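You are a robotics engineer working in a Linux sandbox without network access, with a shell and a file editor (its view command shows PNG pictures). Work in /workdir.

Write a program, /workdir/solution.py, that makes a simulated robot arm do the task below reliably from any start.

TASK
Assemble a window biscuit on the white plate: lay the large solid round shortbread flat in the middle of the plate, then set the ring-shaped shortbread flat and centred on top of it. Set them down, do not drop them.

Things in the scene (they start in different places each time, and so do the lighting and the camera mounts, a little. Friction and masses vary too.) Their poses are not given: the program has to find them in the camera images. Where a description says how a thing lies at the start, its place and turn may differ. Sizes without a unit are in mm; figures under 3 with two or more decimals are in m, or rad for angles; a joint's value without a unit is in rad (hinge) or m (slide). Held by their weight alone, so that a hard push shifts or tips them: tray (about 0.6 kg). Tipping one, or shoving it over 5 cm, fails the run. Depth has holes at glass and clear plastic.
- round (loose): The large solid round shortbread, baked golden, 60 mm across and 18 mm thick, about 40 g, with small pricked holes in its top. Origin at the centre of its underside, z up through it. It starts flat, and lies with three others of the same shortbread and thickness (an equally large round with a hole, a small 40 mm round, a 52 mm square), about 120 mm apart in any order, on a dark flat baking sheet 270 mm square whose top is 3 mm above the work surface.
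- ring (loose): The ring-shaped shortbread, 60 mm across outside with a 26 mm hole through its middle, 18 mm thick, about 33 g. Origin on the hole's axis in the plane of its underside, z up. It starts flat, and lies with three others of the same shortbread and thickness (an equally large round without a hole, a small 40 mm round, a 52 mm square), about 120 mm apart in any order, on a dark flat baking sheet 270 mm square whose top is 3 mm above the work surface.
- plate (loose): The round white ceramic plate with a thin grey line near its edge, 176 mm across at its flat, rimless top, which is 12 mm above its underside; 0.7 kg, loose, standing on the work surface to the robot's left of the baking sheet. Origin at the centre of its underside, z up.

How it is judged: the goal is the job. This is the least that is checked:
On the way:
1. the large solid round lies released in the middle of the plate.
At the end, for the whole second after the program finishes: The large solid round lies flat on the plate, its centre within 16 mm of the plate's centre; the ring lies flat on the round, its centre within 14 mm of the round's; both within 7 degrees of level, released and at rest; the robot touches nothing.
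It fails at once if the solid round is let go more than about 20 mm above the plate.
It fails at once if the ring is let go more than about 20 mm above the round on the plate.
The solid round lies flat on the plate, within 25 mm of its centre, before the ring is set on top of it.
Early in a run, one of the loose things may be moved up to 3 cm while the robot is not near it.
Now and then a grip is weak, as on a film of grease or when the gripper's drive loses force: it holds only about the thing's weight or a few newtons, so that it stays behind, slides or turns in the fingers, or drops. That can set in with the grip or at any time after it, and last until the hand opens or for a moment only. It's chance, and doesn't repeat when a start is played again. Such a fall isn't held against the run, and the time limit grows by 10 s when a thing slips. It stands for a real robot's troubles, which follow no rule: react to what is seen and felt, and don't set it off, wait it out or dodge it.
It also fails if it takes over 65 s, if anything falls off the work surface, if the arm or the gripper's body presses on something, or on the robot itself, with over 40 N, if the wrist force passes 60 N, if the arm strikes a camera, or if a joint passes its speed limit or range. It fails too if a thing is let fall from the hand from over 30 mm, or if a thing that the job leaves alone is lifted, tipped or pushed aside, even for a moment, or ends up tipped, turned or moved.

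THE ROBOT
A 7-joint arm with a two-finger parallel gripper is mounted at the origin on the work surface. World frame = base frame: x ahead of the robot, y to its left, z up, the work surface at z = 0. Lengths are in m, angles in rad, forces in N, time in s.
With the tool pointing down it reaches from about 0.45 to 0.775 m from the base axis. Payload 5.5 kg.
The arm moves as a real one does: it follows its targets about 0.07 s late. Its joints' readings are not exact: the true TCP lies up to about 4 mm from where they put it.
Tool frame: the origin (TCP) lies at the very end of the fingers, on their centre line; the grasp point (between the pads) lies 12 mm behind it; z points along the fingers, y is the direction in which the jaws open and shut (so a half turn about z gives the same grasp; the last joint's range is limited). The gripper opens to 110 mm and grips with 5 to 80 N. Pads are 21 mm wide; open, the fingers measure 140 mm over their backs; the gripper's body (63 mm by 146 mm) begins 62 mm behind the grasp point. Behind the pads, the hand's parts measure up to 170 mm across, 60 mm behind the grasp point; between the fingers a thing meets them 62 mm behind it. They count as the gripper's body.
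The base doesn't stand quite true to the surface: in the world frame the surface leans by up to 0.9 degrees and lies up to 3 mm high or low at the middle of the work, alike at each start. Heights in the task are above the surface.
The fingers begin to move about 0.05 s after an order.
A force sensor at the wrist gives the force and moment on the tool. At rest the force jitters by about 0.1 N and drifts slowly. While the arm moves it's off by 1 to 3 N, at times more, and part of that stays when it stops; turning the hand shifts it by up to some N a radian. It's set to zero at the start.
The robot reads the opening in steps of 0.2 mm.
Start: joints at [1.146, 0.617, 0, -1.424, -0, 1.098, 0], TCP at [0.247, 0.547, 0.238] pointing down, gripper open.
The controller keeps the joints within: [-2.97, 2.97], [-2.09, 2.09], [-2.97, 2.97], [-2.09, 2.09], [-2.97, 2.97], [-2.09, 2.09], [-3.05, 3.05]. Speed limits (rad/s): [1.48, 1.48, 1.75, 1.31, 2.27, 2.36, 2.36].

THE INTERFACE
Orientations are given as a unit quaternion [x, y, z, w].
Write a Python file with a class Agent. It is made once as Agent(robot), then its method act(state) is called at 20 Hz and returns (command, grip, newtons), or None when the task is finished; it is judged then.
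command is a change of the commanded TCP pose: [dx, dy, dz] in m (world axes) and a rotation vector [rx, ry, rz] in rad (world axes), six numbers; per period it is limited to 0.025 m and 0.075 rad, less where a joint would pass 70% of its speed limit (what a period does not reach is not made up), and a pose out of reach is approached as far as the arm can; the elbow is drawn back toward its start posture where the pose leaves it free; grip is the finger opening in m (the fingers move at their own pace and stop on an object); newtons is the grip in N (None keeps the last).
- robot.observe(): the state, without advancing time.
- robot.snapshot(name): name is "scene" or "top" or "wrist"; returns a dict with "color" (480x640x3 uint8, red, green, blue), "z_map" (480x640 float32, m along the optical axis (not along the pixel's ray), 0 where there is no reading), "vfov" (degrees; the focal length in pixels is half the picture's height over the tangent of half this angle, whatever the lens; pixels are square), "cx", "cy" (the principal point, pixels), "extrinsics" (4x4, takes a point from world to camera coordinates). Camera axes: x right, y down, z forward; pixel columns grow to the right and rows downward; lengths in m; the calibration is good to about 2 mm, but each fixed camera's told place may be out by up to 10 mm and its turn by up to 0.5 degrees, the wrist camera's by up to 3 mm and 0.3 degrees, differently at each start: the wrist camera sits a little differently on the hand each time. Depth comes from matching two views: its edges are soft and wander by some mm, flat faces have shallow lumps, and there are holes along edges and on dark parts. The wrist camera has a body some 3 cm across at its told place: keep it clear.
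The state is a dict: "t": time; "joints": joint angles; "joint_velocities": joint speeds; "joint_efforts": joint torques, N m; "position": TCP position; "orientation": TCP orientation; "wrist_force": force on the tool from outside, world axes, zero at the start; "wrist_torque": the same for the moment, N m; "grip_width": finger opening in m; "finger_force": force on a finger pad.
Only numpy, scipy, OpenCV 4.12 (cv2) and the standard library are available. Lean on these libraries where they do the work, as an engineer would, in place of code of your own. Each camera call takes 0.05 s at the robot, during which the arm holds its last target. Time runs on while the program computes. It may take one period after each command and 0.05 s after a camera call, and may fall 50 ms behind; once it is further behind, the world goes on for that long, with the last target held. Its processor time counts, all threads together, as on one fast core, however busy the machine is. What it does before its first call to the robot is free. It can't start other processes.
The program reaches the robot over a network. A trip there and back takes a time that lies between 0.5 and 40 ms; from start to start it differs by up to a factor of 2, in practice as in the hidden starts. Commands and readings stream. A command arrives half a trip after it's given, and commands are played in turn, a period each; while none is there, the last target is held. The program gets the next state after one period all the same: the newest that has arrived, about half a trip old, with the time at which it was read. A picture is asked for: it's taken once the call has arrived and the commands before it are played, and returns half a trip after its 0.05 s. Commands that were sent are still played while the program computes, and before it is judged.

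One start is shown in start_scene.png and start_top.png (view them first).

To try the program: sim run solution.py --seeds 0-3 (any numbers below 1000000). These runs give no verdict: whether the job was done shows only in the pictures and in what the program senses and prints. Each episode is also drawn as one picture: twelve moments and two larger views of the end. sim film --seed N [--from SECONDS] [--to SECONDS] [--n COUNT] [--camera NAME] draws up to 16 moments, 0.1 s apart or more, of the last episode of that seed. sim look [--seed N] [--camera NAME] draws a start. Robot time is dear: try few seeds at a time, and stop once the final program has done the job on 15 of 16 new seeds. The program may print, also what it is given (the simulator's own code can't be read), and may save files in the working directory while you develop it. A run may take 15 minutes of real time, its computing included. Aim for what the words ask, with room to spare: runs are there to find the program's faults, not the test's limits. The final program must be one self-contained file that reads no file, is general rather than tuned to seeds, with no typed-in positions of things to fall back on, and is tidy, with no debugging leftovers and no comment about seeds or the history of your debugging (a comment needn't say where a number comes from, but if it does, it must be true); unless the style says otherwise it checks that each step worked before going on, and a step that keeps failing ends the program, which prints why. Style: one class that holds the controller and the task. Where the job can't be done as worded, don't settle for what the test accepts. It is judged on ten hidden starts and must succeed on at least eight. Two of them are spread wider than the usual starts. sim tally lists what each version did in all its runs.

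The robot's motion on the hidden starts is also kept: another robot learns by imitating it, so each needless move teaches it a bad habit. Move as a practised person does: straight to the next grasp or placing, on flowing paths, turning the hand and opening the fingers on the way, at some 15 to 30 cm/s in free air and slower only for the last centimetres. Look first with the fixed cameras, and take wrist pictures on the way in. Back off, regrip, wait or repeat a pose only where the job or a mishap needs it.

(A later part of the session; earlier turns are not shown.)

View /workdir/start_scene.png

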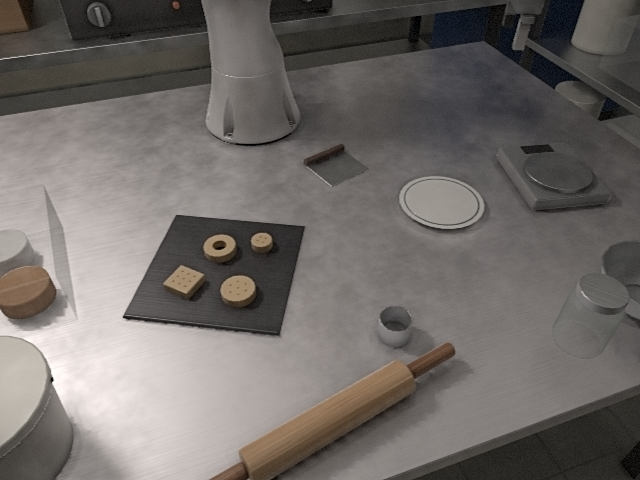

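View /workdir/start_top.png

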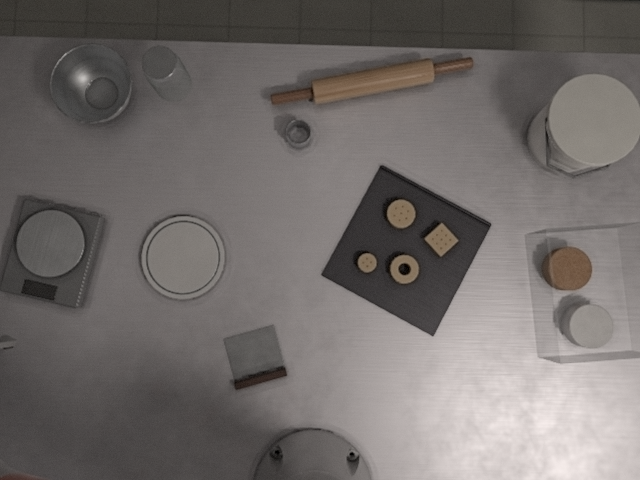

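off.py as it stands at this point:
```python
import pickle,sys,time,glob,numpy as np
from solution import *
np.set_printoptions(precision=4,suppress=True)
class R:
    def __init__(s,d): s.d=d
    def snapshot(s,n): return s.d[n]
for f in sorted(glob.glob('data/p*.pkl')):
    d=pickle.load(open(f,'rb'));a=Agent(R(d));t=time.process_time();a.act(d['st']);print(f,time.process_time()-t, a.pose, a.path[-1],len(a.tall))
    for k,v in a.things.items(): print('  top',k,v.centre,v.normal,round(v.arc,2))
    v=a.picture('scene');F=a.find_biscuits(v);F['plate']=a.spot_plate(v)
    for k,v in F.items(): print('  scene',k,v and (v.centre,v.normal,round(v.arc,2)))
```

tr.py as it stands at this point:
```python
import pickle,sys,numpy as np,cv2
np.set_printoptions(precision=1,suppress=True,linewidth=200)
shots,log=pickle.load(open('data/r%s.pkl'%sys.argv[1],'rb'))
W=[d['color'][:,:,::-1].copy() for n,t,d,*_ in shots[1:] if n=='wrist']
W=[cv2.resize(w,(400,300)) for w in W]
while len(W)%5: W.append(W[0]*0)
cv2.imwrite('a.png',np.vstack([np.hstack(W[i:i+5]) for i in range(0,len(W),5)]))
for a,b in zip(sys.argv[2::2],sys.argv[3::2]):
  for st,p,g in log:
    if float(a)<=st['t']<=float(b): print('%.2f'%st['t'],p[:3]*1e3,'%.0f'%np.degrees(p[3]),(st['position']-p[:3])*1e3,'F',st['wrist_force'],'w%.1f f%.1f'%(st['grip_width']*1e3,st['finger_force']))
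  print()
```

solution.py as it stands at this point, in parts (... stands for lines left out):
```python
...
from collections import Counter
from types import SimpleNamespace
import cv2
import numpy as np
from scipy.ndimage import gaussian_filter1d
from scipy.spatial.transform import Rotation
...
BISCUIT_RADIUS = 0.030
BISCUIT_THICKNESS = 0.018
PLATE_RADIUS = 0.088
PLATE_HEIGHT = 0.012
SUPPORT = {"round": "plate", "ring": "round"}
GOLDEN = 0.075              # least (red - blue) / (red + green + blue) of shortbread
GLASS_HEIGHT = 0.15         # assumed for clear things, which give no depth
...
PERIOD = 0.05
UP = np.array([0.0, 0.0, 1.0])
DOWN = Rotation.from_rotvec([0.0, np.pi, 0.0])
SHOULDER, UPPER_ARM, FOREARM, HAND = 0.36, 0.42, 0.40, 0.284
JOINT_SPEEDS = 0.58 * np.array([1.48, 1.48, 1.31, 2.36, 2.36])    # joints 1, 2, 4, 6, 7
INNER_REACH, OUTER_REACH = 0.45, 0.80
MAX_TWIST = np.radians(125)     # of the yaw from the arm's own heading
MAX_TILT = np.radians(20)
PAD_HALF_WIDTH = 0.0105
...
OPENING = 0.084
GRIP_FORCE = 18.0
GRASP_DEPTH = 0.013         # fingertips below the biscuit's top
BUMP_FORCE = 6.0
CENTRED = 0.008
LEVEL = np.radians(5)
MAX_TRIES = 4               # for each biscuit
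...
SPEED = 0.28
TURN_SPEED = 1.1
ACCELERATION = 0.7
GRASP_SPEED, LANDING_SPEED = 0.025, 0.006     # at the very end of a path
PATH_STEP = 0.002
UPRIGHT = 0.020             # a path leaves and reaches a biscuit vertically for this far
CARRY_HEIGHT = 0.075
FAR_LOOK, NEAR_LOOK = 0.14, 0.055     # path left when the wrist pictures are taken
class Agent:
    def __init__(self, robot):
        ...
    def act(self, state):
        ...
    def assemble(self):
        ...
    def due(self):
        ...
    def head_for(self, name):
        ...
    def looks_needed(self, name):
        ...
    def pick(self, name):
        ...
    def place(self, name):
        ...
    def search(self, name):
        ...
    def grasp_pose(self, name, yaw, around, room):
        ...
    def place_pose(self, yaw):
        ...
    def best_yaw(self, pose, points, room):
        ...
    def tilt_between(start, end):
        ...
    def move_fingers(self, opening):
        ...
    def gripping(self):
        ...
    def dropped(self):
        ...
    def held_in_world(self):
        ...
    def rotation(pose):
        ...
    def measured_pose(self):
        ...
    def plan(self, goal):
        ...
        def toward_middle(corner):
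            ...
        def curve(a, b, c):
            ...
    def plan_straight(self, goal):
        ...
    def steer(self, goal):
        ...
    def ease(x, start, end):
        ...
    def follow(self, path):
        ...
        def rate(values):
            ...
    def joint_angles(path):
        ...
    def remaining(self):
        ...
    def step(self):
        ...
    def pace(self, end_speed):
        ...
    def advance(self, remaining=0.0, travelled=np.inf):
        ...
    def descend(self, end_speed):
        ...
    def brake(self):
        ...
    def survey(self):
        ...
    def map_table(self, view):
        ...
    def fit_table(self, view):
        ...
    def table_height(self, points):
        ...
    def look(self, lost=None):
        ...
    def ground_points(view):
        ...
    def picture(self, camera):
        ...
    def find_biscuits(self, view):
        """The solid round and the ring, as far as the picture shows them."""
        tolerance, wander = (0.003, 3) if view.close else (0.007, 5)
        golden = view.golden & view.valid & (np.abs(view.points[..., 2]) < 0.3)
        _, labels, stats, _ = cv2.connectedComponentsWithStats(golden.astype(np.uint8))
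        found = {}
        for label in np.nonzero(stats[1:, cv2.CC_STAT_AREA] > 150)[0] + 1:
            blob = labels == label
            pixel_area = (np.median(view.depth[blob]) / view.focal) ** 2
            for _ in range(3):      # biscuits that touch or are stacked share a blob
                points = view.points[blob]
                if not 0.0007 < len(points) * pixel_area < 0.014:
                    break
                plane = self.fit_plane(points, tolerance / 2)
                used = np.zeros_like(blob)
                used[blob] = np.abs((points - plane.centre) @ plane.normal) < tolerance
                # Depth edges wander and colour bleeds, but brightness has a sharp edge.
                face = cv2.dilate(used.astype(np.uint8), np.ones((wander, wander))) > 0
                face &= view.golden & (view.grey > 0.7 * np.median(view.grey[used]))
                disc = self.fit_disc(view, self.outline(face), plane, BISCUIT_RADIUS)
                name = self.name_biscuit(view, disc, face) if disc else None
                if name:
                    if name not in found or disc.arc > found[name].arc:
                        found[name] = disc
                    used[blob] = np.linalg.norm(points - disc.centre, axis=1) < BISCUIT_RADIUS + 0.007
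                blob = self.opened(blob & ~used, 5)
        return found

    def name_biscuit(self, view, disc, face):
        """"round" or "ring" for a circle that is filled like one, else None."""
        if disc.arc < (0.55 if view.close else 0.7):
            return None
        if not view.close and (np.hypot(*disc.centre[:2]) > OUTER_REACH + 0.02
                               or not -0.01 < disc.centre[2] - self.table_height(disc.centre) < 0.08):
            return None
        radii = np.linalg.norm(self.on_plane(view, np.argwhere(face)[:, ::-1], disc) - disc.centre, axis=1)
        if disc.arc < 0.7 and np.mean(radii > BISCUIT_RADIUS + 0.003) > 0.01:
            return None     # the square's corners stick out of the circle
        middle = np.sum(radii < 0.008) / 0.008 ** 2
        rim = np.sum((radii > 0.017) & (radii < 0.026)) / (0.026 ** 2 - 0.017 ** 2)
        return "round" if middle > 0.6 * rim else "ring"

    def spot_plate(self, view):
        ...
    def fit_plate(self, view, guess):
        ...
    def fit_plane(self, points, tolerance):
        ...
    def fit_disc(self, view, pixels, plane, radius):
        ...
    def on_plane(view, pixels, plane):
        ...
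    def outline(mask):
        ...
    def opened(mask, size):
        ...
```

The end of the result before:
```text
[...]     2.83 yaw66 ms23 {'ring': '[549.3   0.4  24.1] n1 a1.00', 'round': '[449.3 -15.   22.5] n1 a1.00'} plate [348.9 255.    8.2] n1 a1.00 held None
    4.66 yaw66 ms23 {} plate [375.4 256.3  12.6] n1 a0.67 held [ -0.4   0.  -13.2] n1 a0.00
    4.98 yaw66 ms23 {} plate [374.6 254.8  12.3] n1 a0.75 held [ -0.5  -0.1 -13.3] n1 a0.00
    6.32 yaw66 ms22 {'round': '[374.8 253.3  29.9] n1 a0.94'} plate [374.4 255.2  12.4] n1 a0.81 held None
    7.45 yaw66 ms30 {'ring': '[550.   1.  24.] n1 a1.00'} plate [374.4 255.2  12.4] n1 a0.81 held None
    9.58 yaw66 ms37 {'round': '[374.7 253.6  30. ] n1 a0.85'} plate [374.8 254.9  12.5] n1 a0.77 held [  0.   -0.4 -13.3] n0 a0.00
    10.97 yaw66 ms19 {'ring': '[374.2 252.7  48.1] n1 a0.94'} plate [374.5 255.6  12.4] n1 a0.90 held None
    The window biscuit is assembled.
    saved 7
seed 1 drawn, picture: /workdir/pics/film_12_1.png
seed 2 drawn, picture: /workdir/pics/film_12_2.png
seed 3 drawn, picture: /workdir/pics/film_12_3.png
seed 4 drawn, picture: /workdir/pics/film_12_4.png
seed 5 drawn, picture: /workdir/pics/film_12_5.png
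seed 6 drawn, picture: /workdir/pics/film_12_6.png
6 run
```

```bash
cd /workdir; cat > off4.py <<'E'
import pickle,sys,numpy as np
from solution import *
tiles=[]
class R:
    def snapshot(s,n): return s.d
class A(Agent):
    im=None
    def name_biscuit(s,view,disc,face):
        r=super().name_biscuit(view,disc,face)
        if s.im is not None:
            o=s.outline(face)*2;s.im[o[:,1],o[:,0]]=(0,0,255);y,x=np.argwhere(face).mean(0).astype(int)*2
            cv2.putText(s.im,'%s %.2f'%(r,disc.arc),(x-50,y),0,.7,(0,255,0),2)
        return r
for k in sys.argv[1:]:
    shots,log=pickle.load(open('data/r%s.pkl'%k,'rb'))
    r=R();a=A(r);a.mount=np.eye(4)
    for n,t,d,*_ in shots[1:]:
        if n=='wrist':
            r.d=d;a.im=d['color'][:,:,::-1].copy();a.find_biscuits(a.picture(n));cv2.putText(a.im,'%s %.1f'%(k,t),(5,470),0,.8,(0,255,255),2);tiles.append(cv2.resize(a.im,(480,360),interpolation=cv2.INTER_AREA))
while len(tiles)%4: tiles.append(tiles[0]*0)
cv2.imwrite('a.png',np.vstack([np.hstack(tiles[i:i+4]) for i in range(0,len(tiles),4)]))
E
python3 off4.py 6 4
```

View /workdir/a.png

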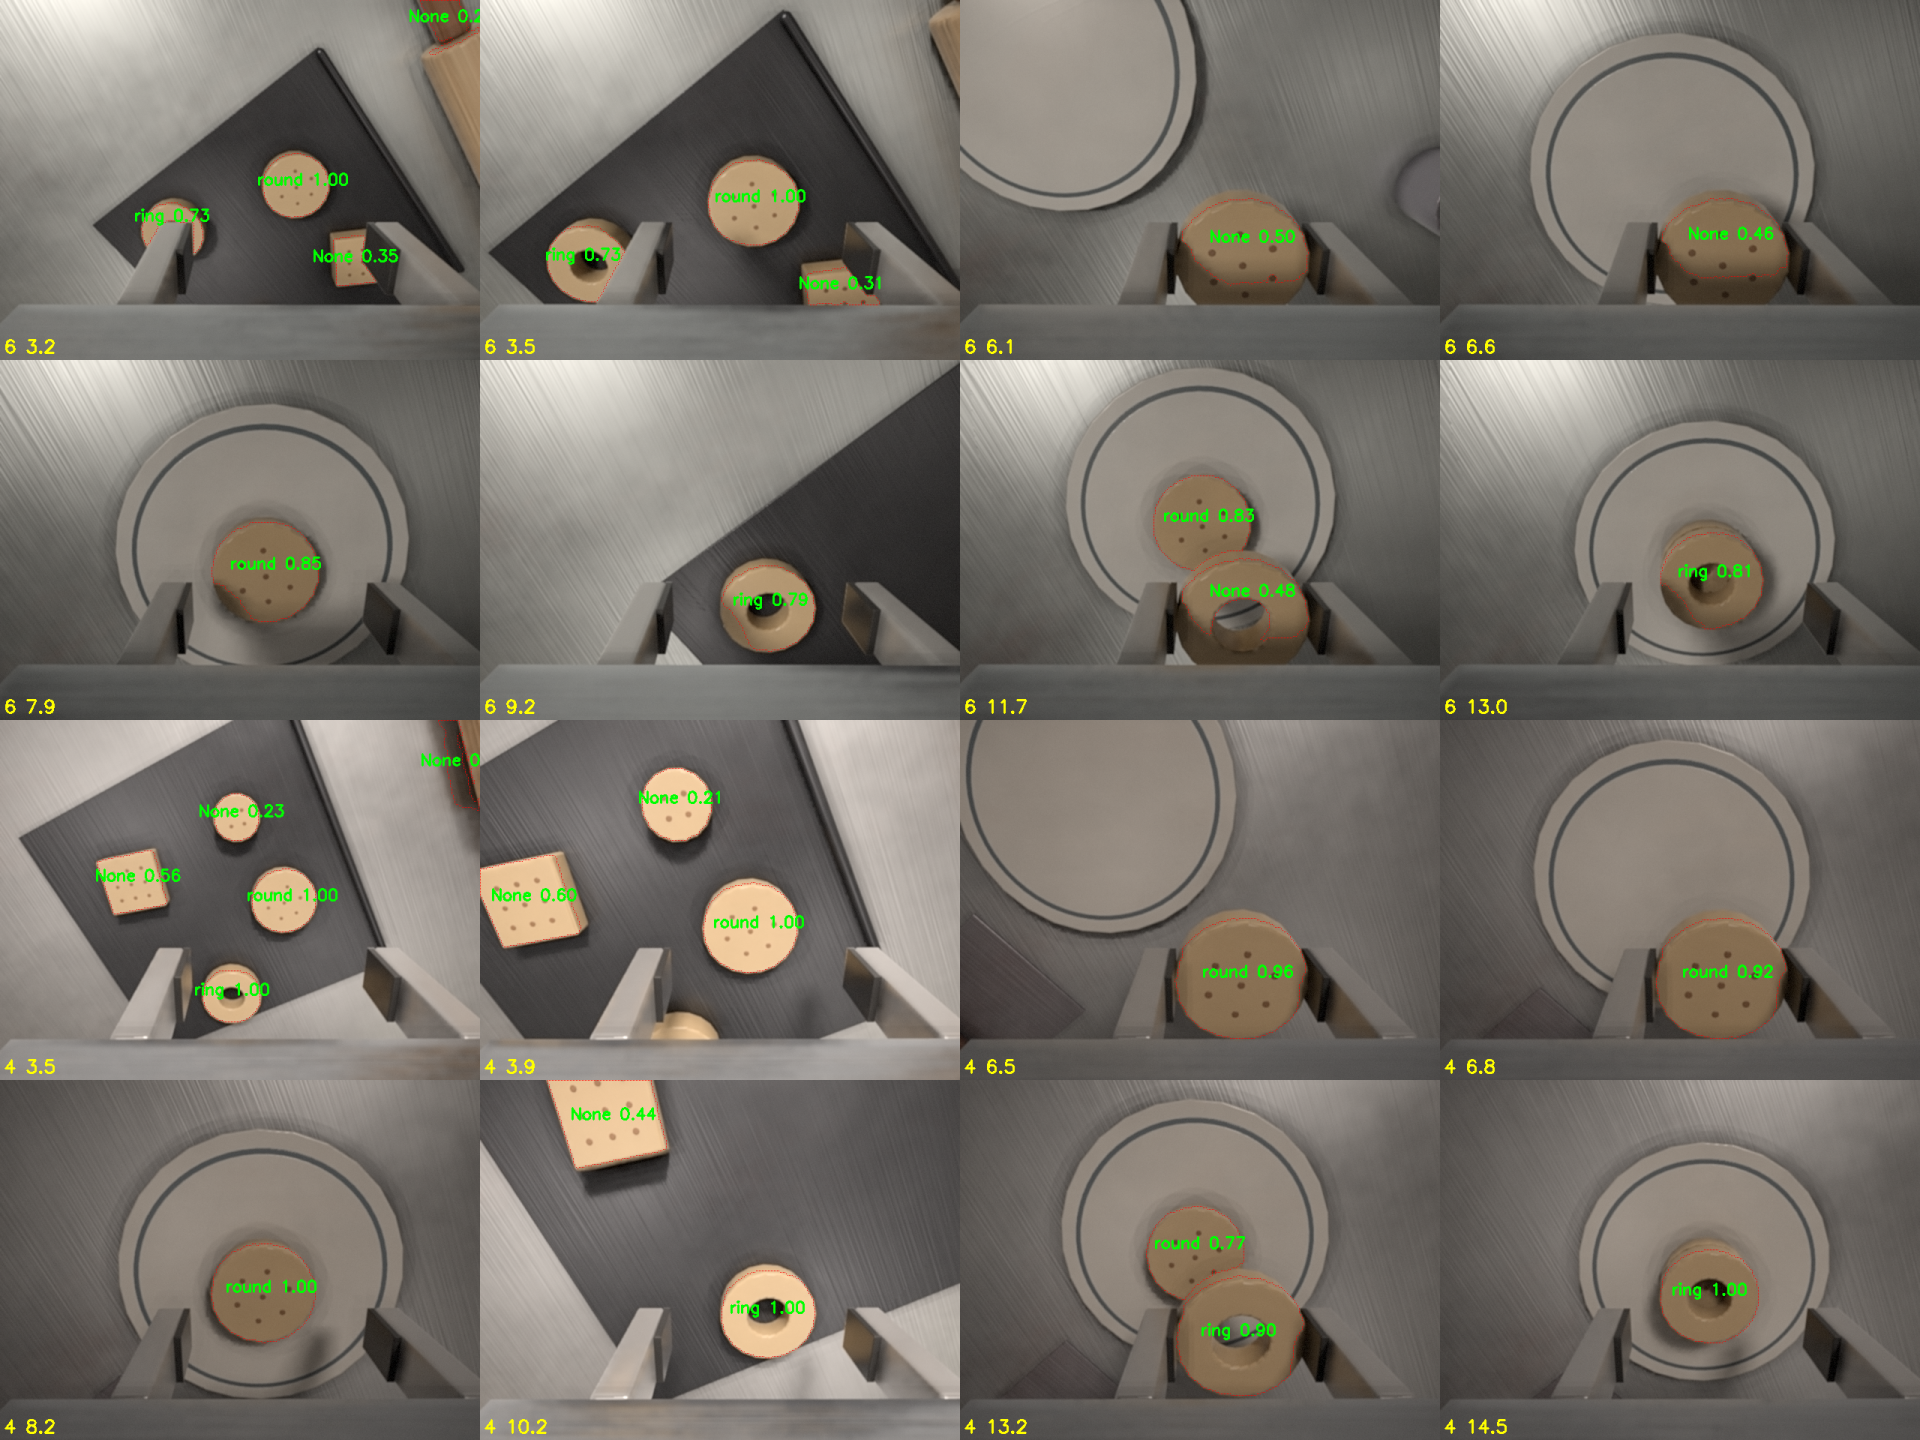

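```bash
cd /workdir; python3 - <<'E'
s=open('solution.py').read()
old=s[s.index("                # Depth edges wander and colour"):s.index("                disc = self.fit_disc(view, self.outline(face)")]
s=s.replace(old,'''                # Depth edges wander and colour bleeds, so brightness decides along the edge.
                face = cv2.dilate(used.astype(np.uint8), wander) > 0
                face &= view.golden & (view.grey > 0.7 * np.median(view.grey[used]))
                face |= cv2.erode(used.astype(np.uint8), wander) > 0
''')
s=s.replace("tolerance, wander = (0.003, 3) if view.close else (0.007, 5)","tolerance, wander = (0.003, np.ones((3, 3))) if view.close else (0.007, np.ones((5, 5)))")
s=s.replace('''        if disc.arc < 0.7 and np.mean(radii > BISCUIT_RADIUS + 0.003) > 0.01:
            return None     # the square's corners stick out of the circle
''','''        if disc.arc < 0.75 and np.mean(radii > BISCUIT_RADIUS + 0.003) > 0.01:
            return None     # the square's corners stick out of the circle
''')
s=s.replace('''        return "round" if middle > 0.6 * rim else "ring"
''','''        if middle > 0.6 * rim:
            return "round"
        # It is a hole only if nothing nearer to the camera hides the middle.
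        column, row, depth = np.linalg.solve(view.to_ray, disc.centre - view.origin)
        window = cv2.getRectSubPix(view.depth, (13, 13), (column / depth, row / depth))
        hidden = np.mean((window > 0) & (window < depth - 0.012)) > 0.1
        return None if hidden else "ring"
''')
open('solution.py','w').write(s)
E
python3 off4.py 6 3; python3 off.py | cut -c1-110
cat > inject.py <<'E'

_Log=Agent
class Agent(_Log):
    """dev only: let the biscuit go for a moment at a chosen place"""
    PLAN=[('round',0.0),('round',0.5),('ring',0.55),('ring',0.88),('round',0.8),('ring',0.18),('ring',0.78),('round',0.2)]
    left=None
    def act(s,st):
        r=super().act(st)
        if r is None: return r
        if s.left is None:
            import os
            k=0
            while True:
                try: os.close(os.open('/workdir/data/lock%d'%k,os.O_CREAT|os.O_EXCL));break
                except FileExistsError: k+=1
            s.what=s.PLAN[k%len(s.PLAN)];s.left=5;print('inject',s.what)
        if s.left and (s.left<5 or s.held and s.held.name==s.what[0] and s.progress/s.along[-1]>=s.what[1]):
            if s.left==5: print('drop at',st['t'])
            s.left-=1; return r[0],0.064,r[2]
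        return r
E
cat solution.py devtail.py inject.py > devi.py; sim run devi.py --seeds 7-10
```

View /workdir/a.png

```text
data/p0.pkl 0.13399379700000003 [ 0.248   0.5451  0.2375  1.146   0.0014 -0.0007] [ 0.5709 -0.1295  0.0179  1.
  top round [ 0.5708 -0.1299  0.0309] [-0.0023 -0.0301  0.9995] 1.0
  top ring [ 0.5491 -0.3105  0.0301] [-0.0127  0.0741  0.9972] 0.98
  top plate [0.4807 0.2908 0.0212] [-0.0199 -0.0054  0.9998] 0.92
  scene round (array([ 0.5601, -0.1231,  0.0167]), array([-0.0028,  0.028 ,  0.9996]), np.float64(0.92))
  scene plate (array([0.4657, 0.2996, 0.0086]), array([0.0045, 0.008 , 1.    ]), np.float64(0.83))
data/p1.pkl 0.09160923900000006 [ 0.2481  0.5452  0.2374  1.146   0.0015 -0.0007] [ 0.6716 -0.2179  0.0203  1.
  top round [ 0.6719 -0.2172  0.0333] [0.0214 0.0566 0.9982] 1.0
  top ring [ 0.5863 -0.2904  0.0308] [-0.0604 -0.1202  0.9909] 1.0
  top plate [0.4041 0.2262 0.0188] [-0.0101 -0.0057  0.9999] 0.85
  scene ring (array([ 0.5862, -0.2846,  0.0163]), array([ 0.028 , -0.0109,  0.9995]), np.float64(0.88))
  scene round (array([ 0.6729, -0.2114,  0.0179]), array([-0.0123, -0.0329,  0.9994]), np.float64(0.88))
  scene plate (array([0.3997, 0.235 , 0.0035]), array([-0.0239, -0.0031,  0.9997]), np.float64(0.69))
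data/p2.pkl 0.180512161 [ 0.2481  0.5451  0.2372  1.146   0.0015 -0.0007] [ 0.4872 -0.2139  0.0097  1.4602  0.
  top round [ 0.4871 -0.2133  0.0226] [-0.0092  0.0422  0.9991] 0.98
  top plate [0.6362 0.2988 0.0144] [-0.0097  0.0089  0.9999] 0.98
  top ring [ 0.578  -0.0826  0.031 ] [-0.01    0.0635  0.9979] 1.0
  scene round (array([ 0.4777, -0.2146,  0.0314]), array([-0.041 ,  0.0139,  0.9991]), np.float64(0.98))
  scene ring (array([ 0.5777, -0.0825,  0.0307]), array([-0.0088,  0.0825,  0.9966]), np.float64(1.0))
  scene plate (array([0.6235, 0.2967, 0.0241]), array([-0.0057,  0.0067,  1.    ]), np.float64(0.92))
data/p3.pkl 0.16440995000000003 [ 0.248   0.5451  0.2372  1.146   0.0014 -0.0007] [ 0.5175 -0.0887  0.0051  1.
  top round [ 0.5176 -0.0882  0.0181] [0.012  0.0377 0.9992] 1.0
  top plate [0.5033 0.2248 0.011 ] [-0.0101 -0.0154  0.9998] 0.94
  top ring [ 0.6293 -0.125   0.0175] [-0.0075  0.0099  0.9999] 0.83
  scene round (array([ 0.5297, -0.1052,  0.0161]), array([-0.0067,  0.0446,  0.999 ]), np.float64(0.88))
  scene ring (array([ 0.6293, -0.125 ,  0.0175]), array([-0.006 ,  0.012 ,  0.9999]), np.float64(0.83))
  scene plate (array([0.5107, 0.2094, 0.0077]), array([-0.0197, -0.0081,  0.9998]), np.float64(0.88))
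seed 7: ran (16.62 s, 0.07 s of it while the program computed)
  peaks (forces smoothed over 0.04 s; joint_speed as a share of its limit): {'wrist_N': 7.41, 'joint_speed': 0.47}
  printed:
    inject ('round', 0.0)
    3.11 yaw66 ms23 {'round': '[ 506.7 -132.5   22.3] n1 a1.00'} plate [442.4 266.9   6.1] n1 a0.96 held None
    3.49 yaw66 ms23 {'round': '[ 506.3 -132.2   22.5] n1 a1.00'} plate [442.4 266.9   6.1] n1 a0.96 held None
    drop at 4.1667
    The round slipped out of the fingers.
    5.22 yaw66 ms29 {'ring': '[ 645.8 -111.9   25. ] n1 a0.65', 'round': '[ 506.  -131.9   22.6] n1 a1.00'} plate [442.4 266.9   6.1] n1 a0.96 held None
    5.55 yaw66 ms22 {'round': '[ 505.8 -131.9   22.5] n1 a1.00'} plate [442.4 266.9   6.1] n1 a0.96 held None
    7.72 yaw66 ms29 {} plate [426.5 264.5  11.7] n1 a0.54 held [ -1.4   1.  -13.3] n1 a0.00
    8.11 yaw66 ms25 {} plate [425.8 262.4  11.7] n1 a0.75 held [ -1.3   1.  -13.2] n1 a0.00
    9.43 yaw66 ms28 {'round': '[425.7 261.7  29.4] n1 a1.00'} plate [425.6 262.6  11.7] n1 a0.75 held None
    11.02 yaw66 ms51 {'ring': '[ 645.7 -110.8   24.4] n1 a1.00'} plate [425.6 262.6  11.7] n1 a0.75 held None
    13.59 yaw66 ms36 {'round': '[426.2 260.9  29.4] n1 a0.77'} plate [425.9 262.5  11.7] n1 a0.75 held [ -0.6   1.2 -13.2] n1 a0.00
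    14.97 yaw66 ms24 {'ring': '[425.9 260.4  47.3] n1 a1.00'} plate [425.8 263.2  11.7] n1 a0.90 held None
    The window biscuit is assembled.
    saved 8
seed 8: ran (18.1 s, 0.13 s of it while the program computed)
  peaks (forces smoothed over 0.04 s; joint_speed as a share of its limit): {'wrist_N': 7.41, 'joint_speed': 0.44}
  printed:
    inject ('ring', 0.88)
    3.26 yaw66 ms23 {'round': '[ 549.9 -202.4   23.5] n1 a1.00'} plate [501.7 193.   18.3] n0 a0.94 held None
    3.64 yaw66 ms27 {'round': '[ 550.1 -201.7   23.5] n1 a1.00'} plate [501.7 193.   18.3] n0 a0.94 held None
    5.83 yaw66 ms23 {} plate [517.7 206.5  13.5] n1 a0.54 held [ -0.7   1.  -13.2] n1 a0.00
    6.26 yaw66 ms24 {} plate [516.  204.8  13.3] n1 a0.73 held [ -0.7   1.  -13.2] n1 a0.00
    7.58 yaw54 ms29 {'round': '[515.4 203.5  30.7] n1 a1.00'} plate [515.9 205.3  13.3] n1 a0.85 held None
    9.01 yaw54 ms24 {} plate [515.9 205.3  13.3] n1 a0.85 held None
    9.39 yaw54 ms27 {'ring': '[ 467.5 -260.    22.8] n1 a1.00'} plate [515.9 205.3  13.3] n1 a0.85 held None
    drop at 12.025
    12.12 yaw54 ms33 {'round': '[515.9 204.4  30.8] n1 a0.73'} plate [515.8 204.9  13.2] n1 a0.77 held [-1.6  1.6 -1.6] n1 a0.00
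    The ring slipped out of the fingers.
    13.11 yaw54 ms30 {'round': '[515.6 205.3  30.8] n1 a1.00', 'ring': '[505.5 129.5  30.8] n1 a1.00'} plate [515.7 205.7  13.3] n1 a0.83 held None
    13.69 yaw54 ms40 {'round': '[516.  204.2  30.7] n1 a1.00', 'ring': '[505.6 129.2  30.8] n1 a1.00'} plate [516.6 205.7  13.4] n1 a0.69 held None
    15.12 yaw54 ms37 {'round': '[515.5 205.2  30.7] n1 a0.75'} plate [515.7 204.9  13.3] n1 a0.73 held [ -0.  -0. -13.] n0 a0.00
    16.44 yaw54 ms25 {'ring': '[514.6 205.8  48.9] n1 a1.00'} plate [515.9 205.8  13.3] n1 a0.88 held None
    The window biscuit is assembled.
    saved 11
seed 9: ran (17.92 s, 0.17 s of it while the program computed)
  peaks (forces smoothed over 0.04 s; joint_speed as a share of its limit): {'wrist_N': 7.18, 'joint_speed': 0.51}
  printed:
    inject ('round', 0.5)
    3.24 yaw66 ms17 {'round': '[ 680.5 -158.4   24.8] n1 a1.00'} plate [544.5 325.   15.9] n0 a0.96 held None
    3.62 yaw60 ms29 {'round': '[ 680.6 -158.8   25. ] n1 a1.00', 'ring': '[ 557.1 -127.1   22.7] n1 a1.00'} plate [544.5 325.   15.9] n0 a0.96 held None
    drop at 5.6333
    The round slipped out of the fingers.
    6.83 yaw48 ms23 {'round': '[610.6 100.3  19.9] n1 a1.00'} plate [551.3 333.6  14.2] n1 a0.40 held None
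    7.35 yaw48 ms22 {'round': '[610.9  99.8  20.1] n1 a1.00'} plate [551.3 333.6  14.2] n1 a0.40 held None
    9.27 yaw48 ms27 {} plate [549.8 331.4  13.4] n1 a0.75 held [  0.4  -0.6 -13.3] n1 a0.00
    10.58 yaw48 ms21 {'round': '[549.8 331.3  30.9] n1 a0.98'} plate [549.6 332.   13.4] n1 a0.83 held None
    12.26 yaw48 ms22 {'ring': '[ 555.4 -127.    23.3] n1 a1.00'} plate [549.6 332.   13.4] n1 a0.83 held None
    14.93 yaw48 ms26 {'round': '[549.7 331.   31. ] n1 a0.85'} plate [549.7 331.6  13.5] n1 a0.77 held [  0.2  -0.2 -13.4] n1 a0.00
    16.29 yaw48 ms20 {'ring': '[550.  330.7  49. ] n1 a1.00'} plate [549.8 332.2  13.5] n1 a0.90 held None
    The window biscuit is assembled.
    saved 9
seed 10: ran (19.91 s, 0.09 s of it while the program computed)
  peaks (forces smoothed over 0.04 s; joint_speed as a share of its limit): {'wrist_N': 7.38, 'joint_speed': 0.58}
  printed:
    inject ('ring', 0.55)
    3.79 yaw66 ms24 {'round': '[ 655.7 -265.1   22.8] n1 a1.00', 'ring': '[ 518.7 -214.3   20.7] n1 a1.00'} plate [398.4 207.5   9.1] n1 a0.98 held None
    4.17 yaw66 ms25 {'round': '[ 655.7 -265.3   22.9] n1 a1.00', 'ring': '[ 519.1 -214.8   20.8] n1 a1.00'} plate [398.4 207.5   9.1] n1 a0.98 held None
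    6.97 yaw54 ms24 {} plate [400.7 185.    9.7] n1 a0.71 held [ -0.5   2.2 -13. ] n1 a0.00
    7.30 yaw54 ms21 {} plate [400.3 184.6   9.6] n1 a0.75 held [ -0.4   2.5 -13. ] n1 a0.00
    8.63 yaw54 ms29 {'round': '[400.2 184.2  26.9] n1 a1.00'} plate [399.8 184.4   9.5] n1 a0.77 held None
    10.12 yaw54 ms29 {'ring': '[ 517.6 -212.9   21. ] n1 a1.00'} plate [399.8 184.4   9.5] n1 a0.77 held None
    drop at 12.05
    The ring slipped out of the fingers.
    13.25 yaw54 ms27 {'round': '[400.8 183.1  27.4] n1 a1.00', 'ring': '[434.7  38.7  15.8] n1 a1.00'} plate [401.6 185.5   9.9] n1 a0.75 held None
    13.83 yaw54 ms48 {'round': '[401.3 182.8  27.5] n1 a1.00', 'ring': '[434.7  38.6  15.9] n1 a1.00'} plate [401.1 186.3  10. ] n1 a0.44 held None
    15.62 yaw54 ms43 {'round': '[400.5 183.8  27.1] n1 a0.73'} plate [400.2 184.4   9.6] n1 a0.73 held [  0.1   2.2 -13.3] n1 a0.00
    16.95 yaw54 ms34 {} plate [400.1 185.1   9.5] n1 a0.90 held None
    The ring was not seen lying flat and centred.
    17.34 yaw54 ms23 {} plate [400.1 185.2   9.5] n1 a0.94 held None
    18.44 yaw54 ms27 {'ring': '[400.4 183.8  44.9] n1 a1.00'} plate [400.6 185.3   9.3] n1 a1.00 held None
    The window biscuit is assembled.
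    saved 10
seed 7 drawn, picture: /workdir/pics/film_16_7.png
seed 8 drawn, picture: /workdir/pics/film_16_8.png
seed 9 drawn, picture: /workdir/pics/film_16_9.png
seed 10 drawn, picture: /workdir/pics/film_16_10.png
4 run
```

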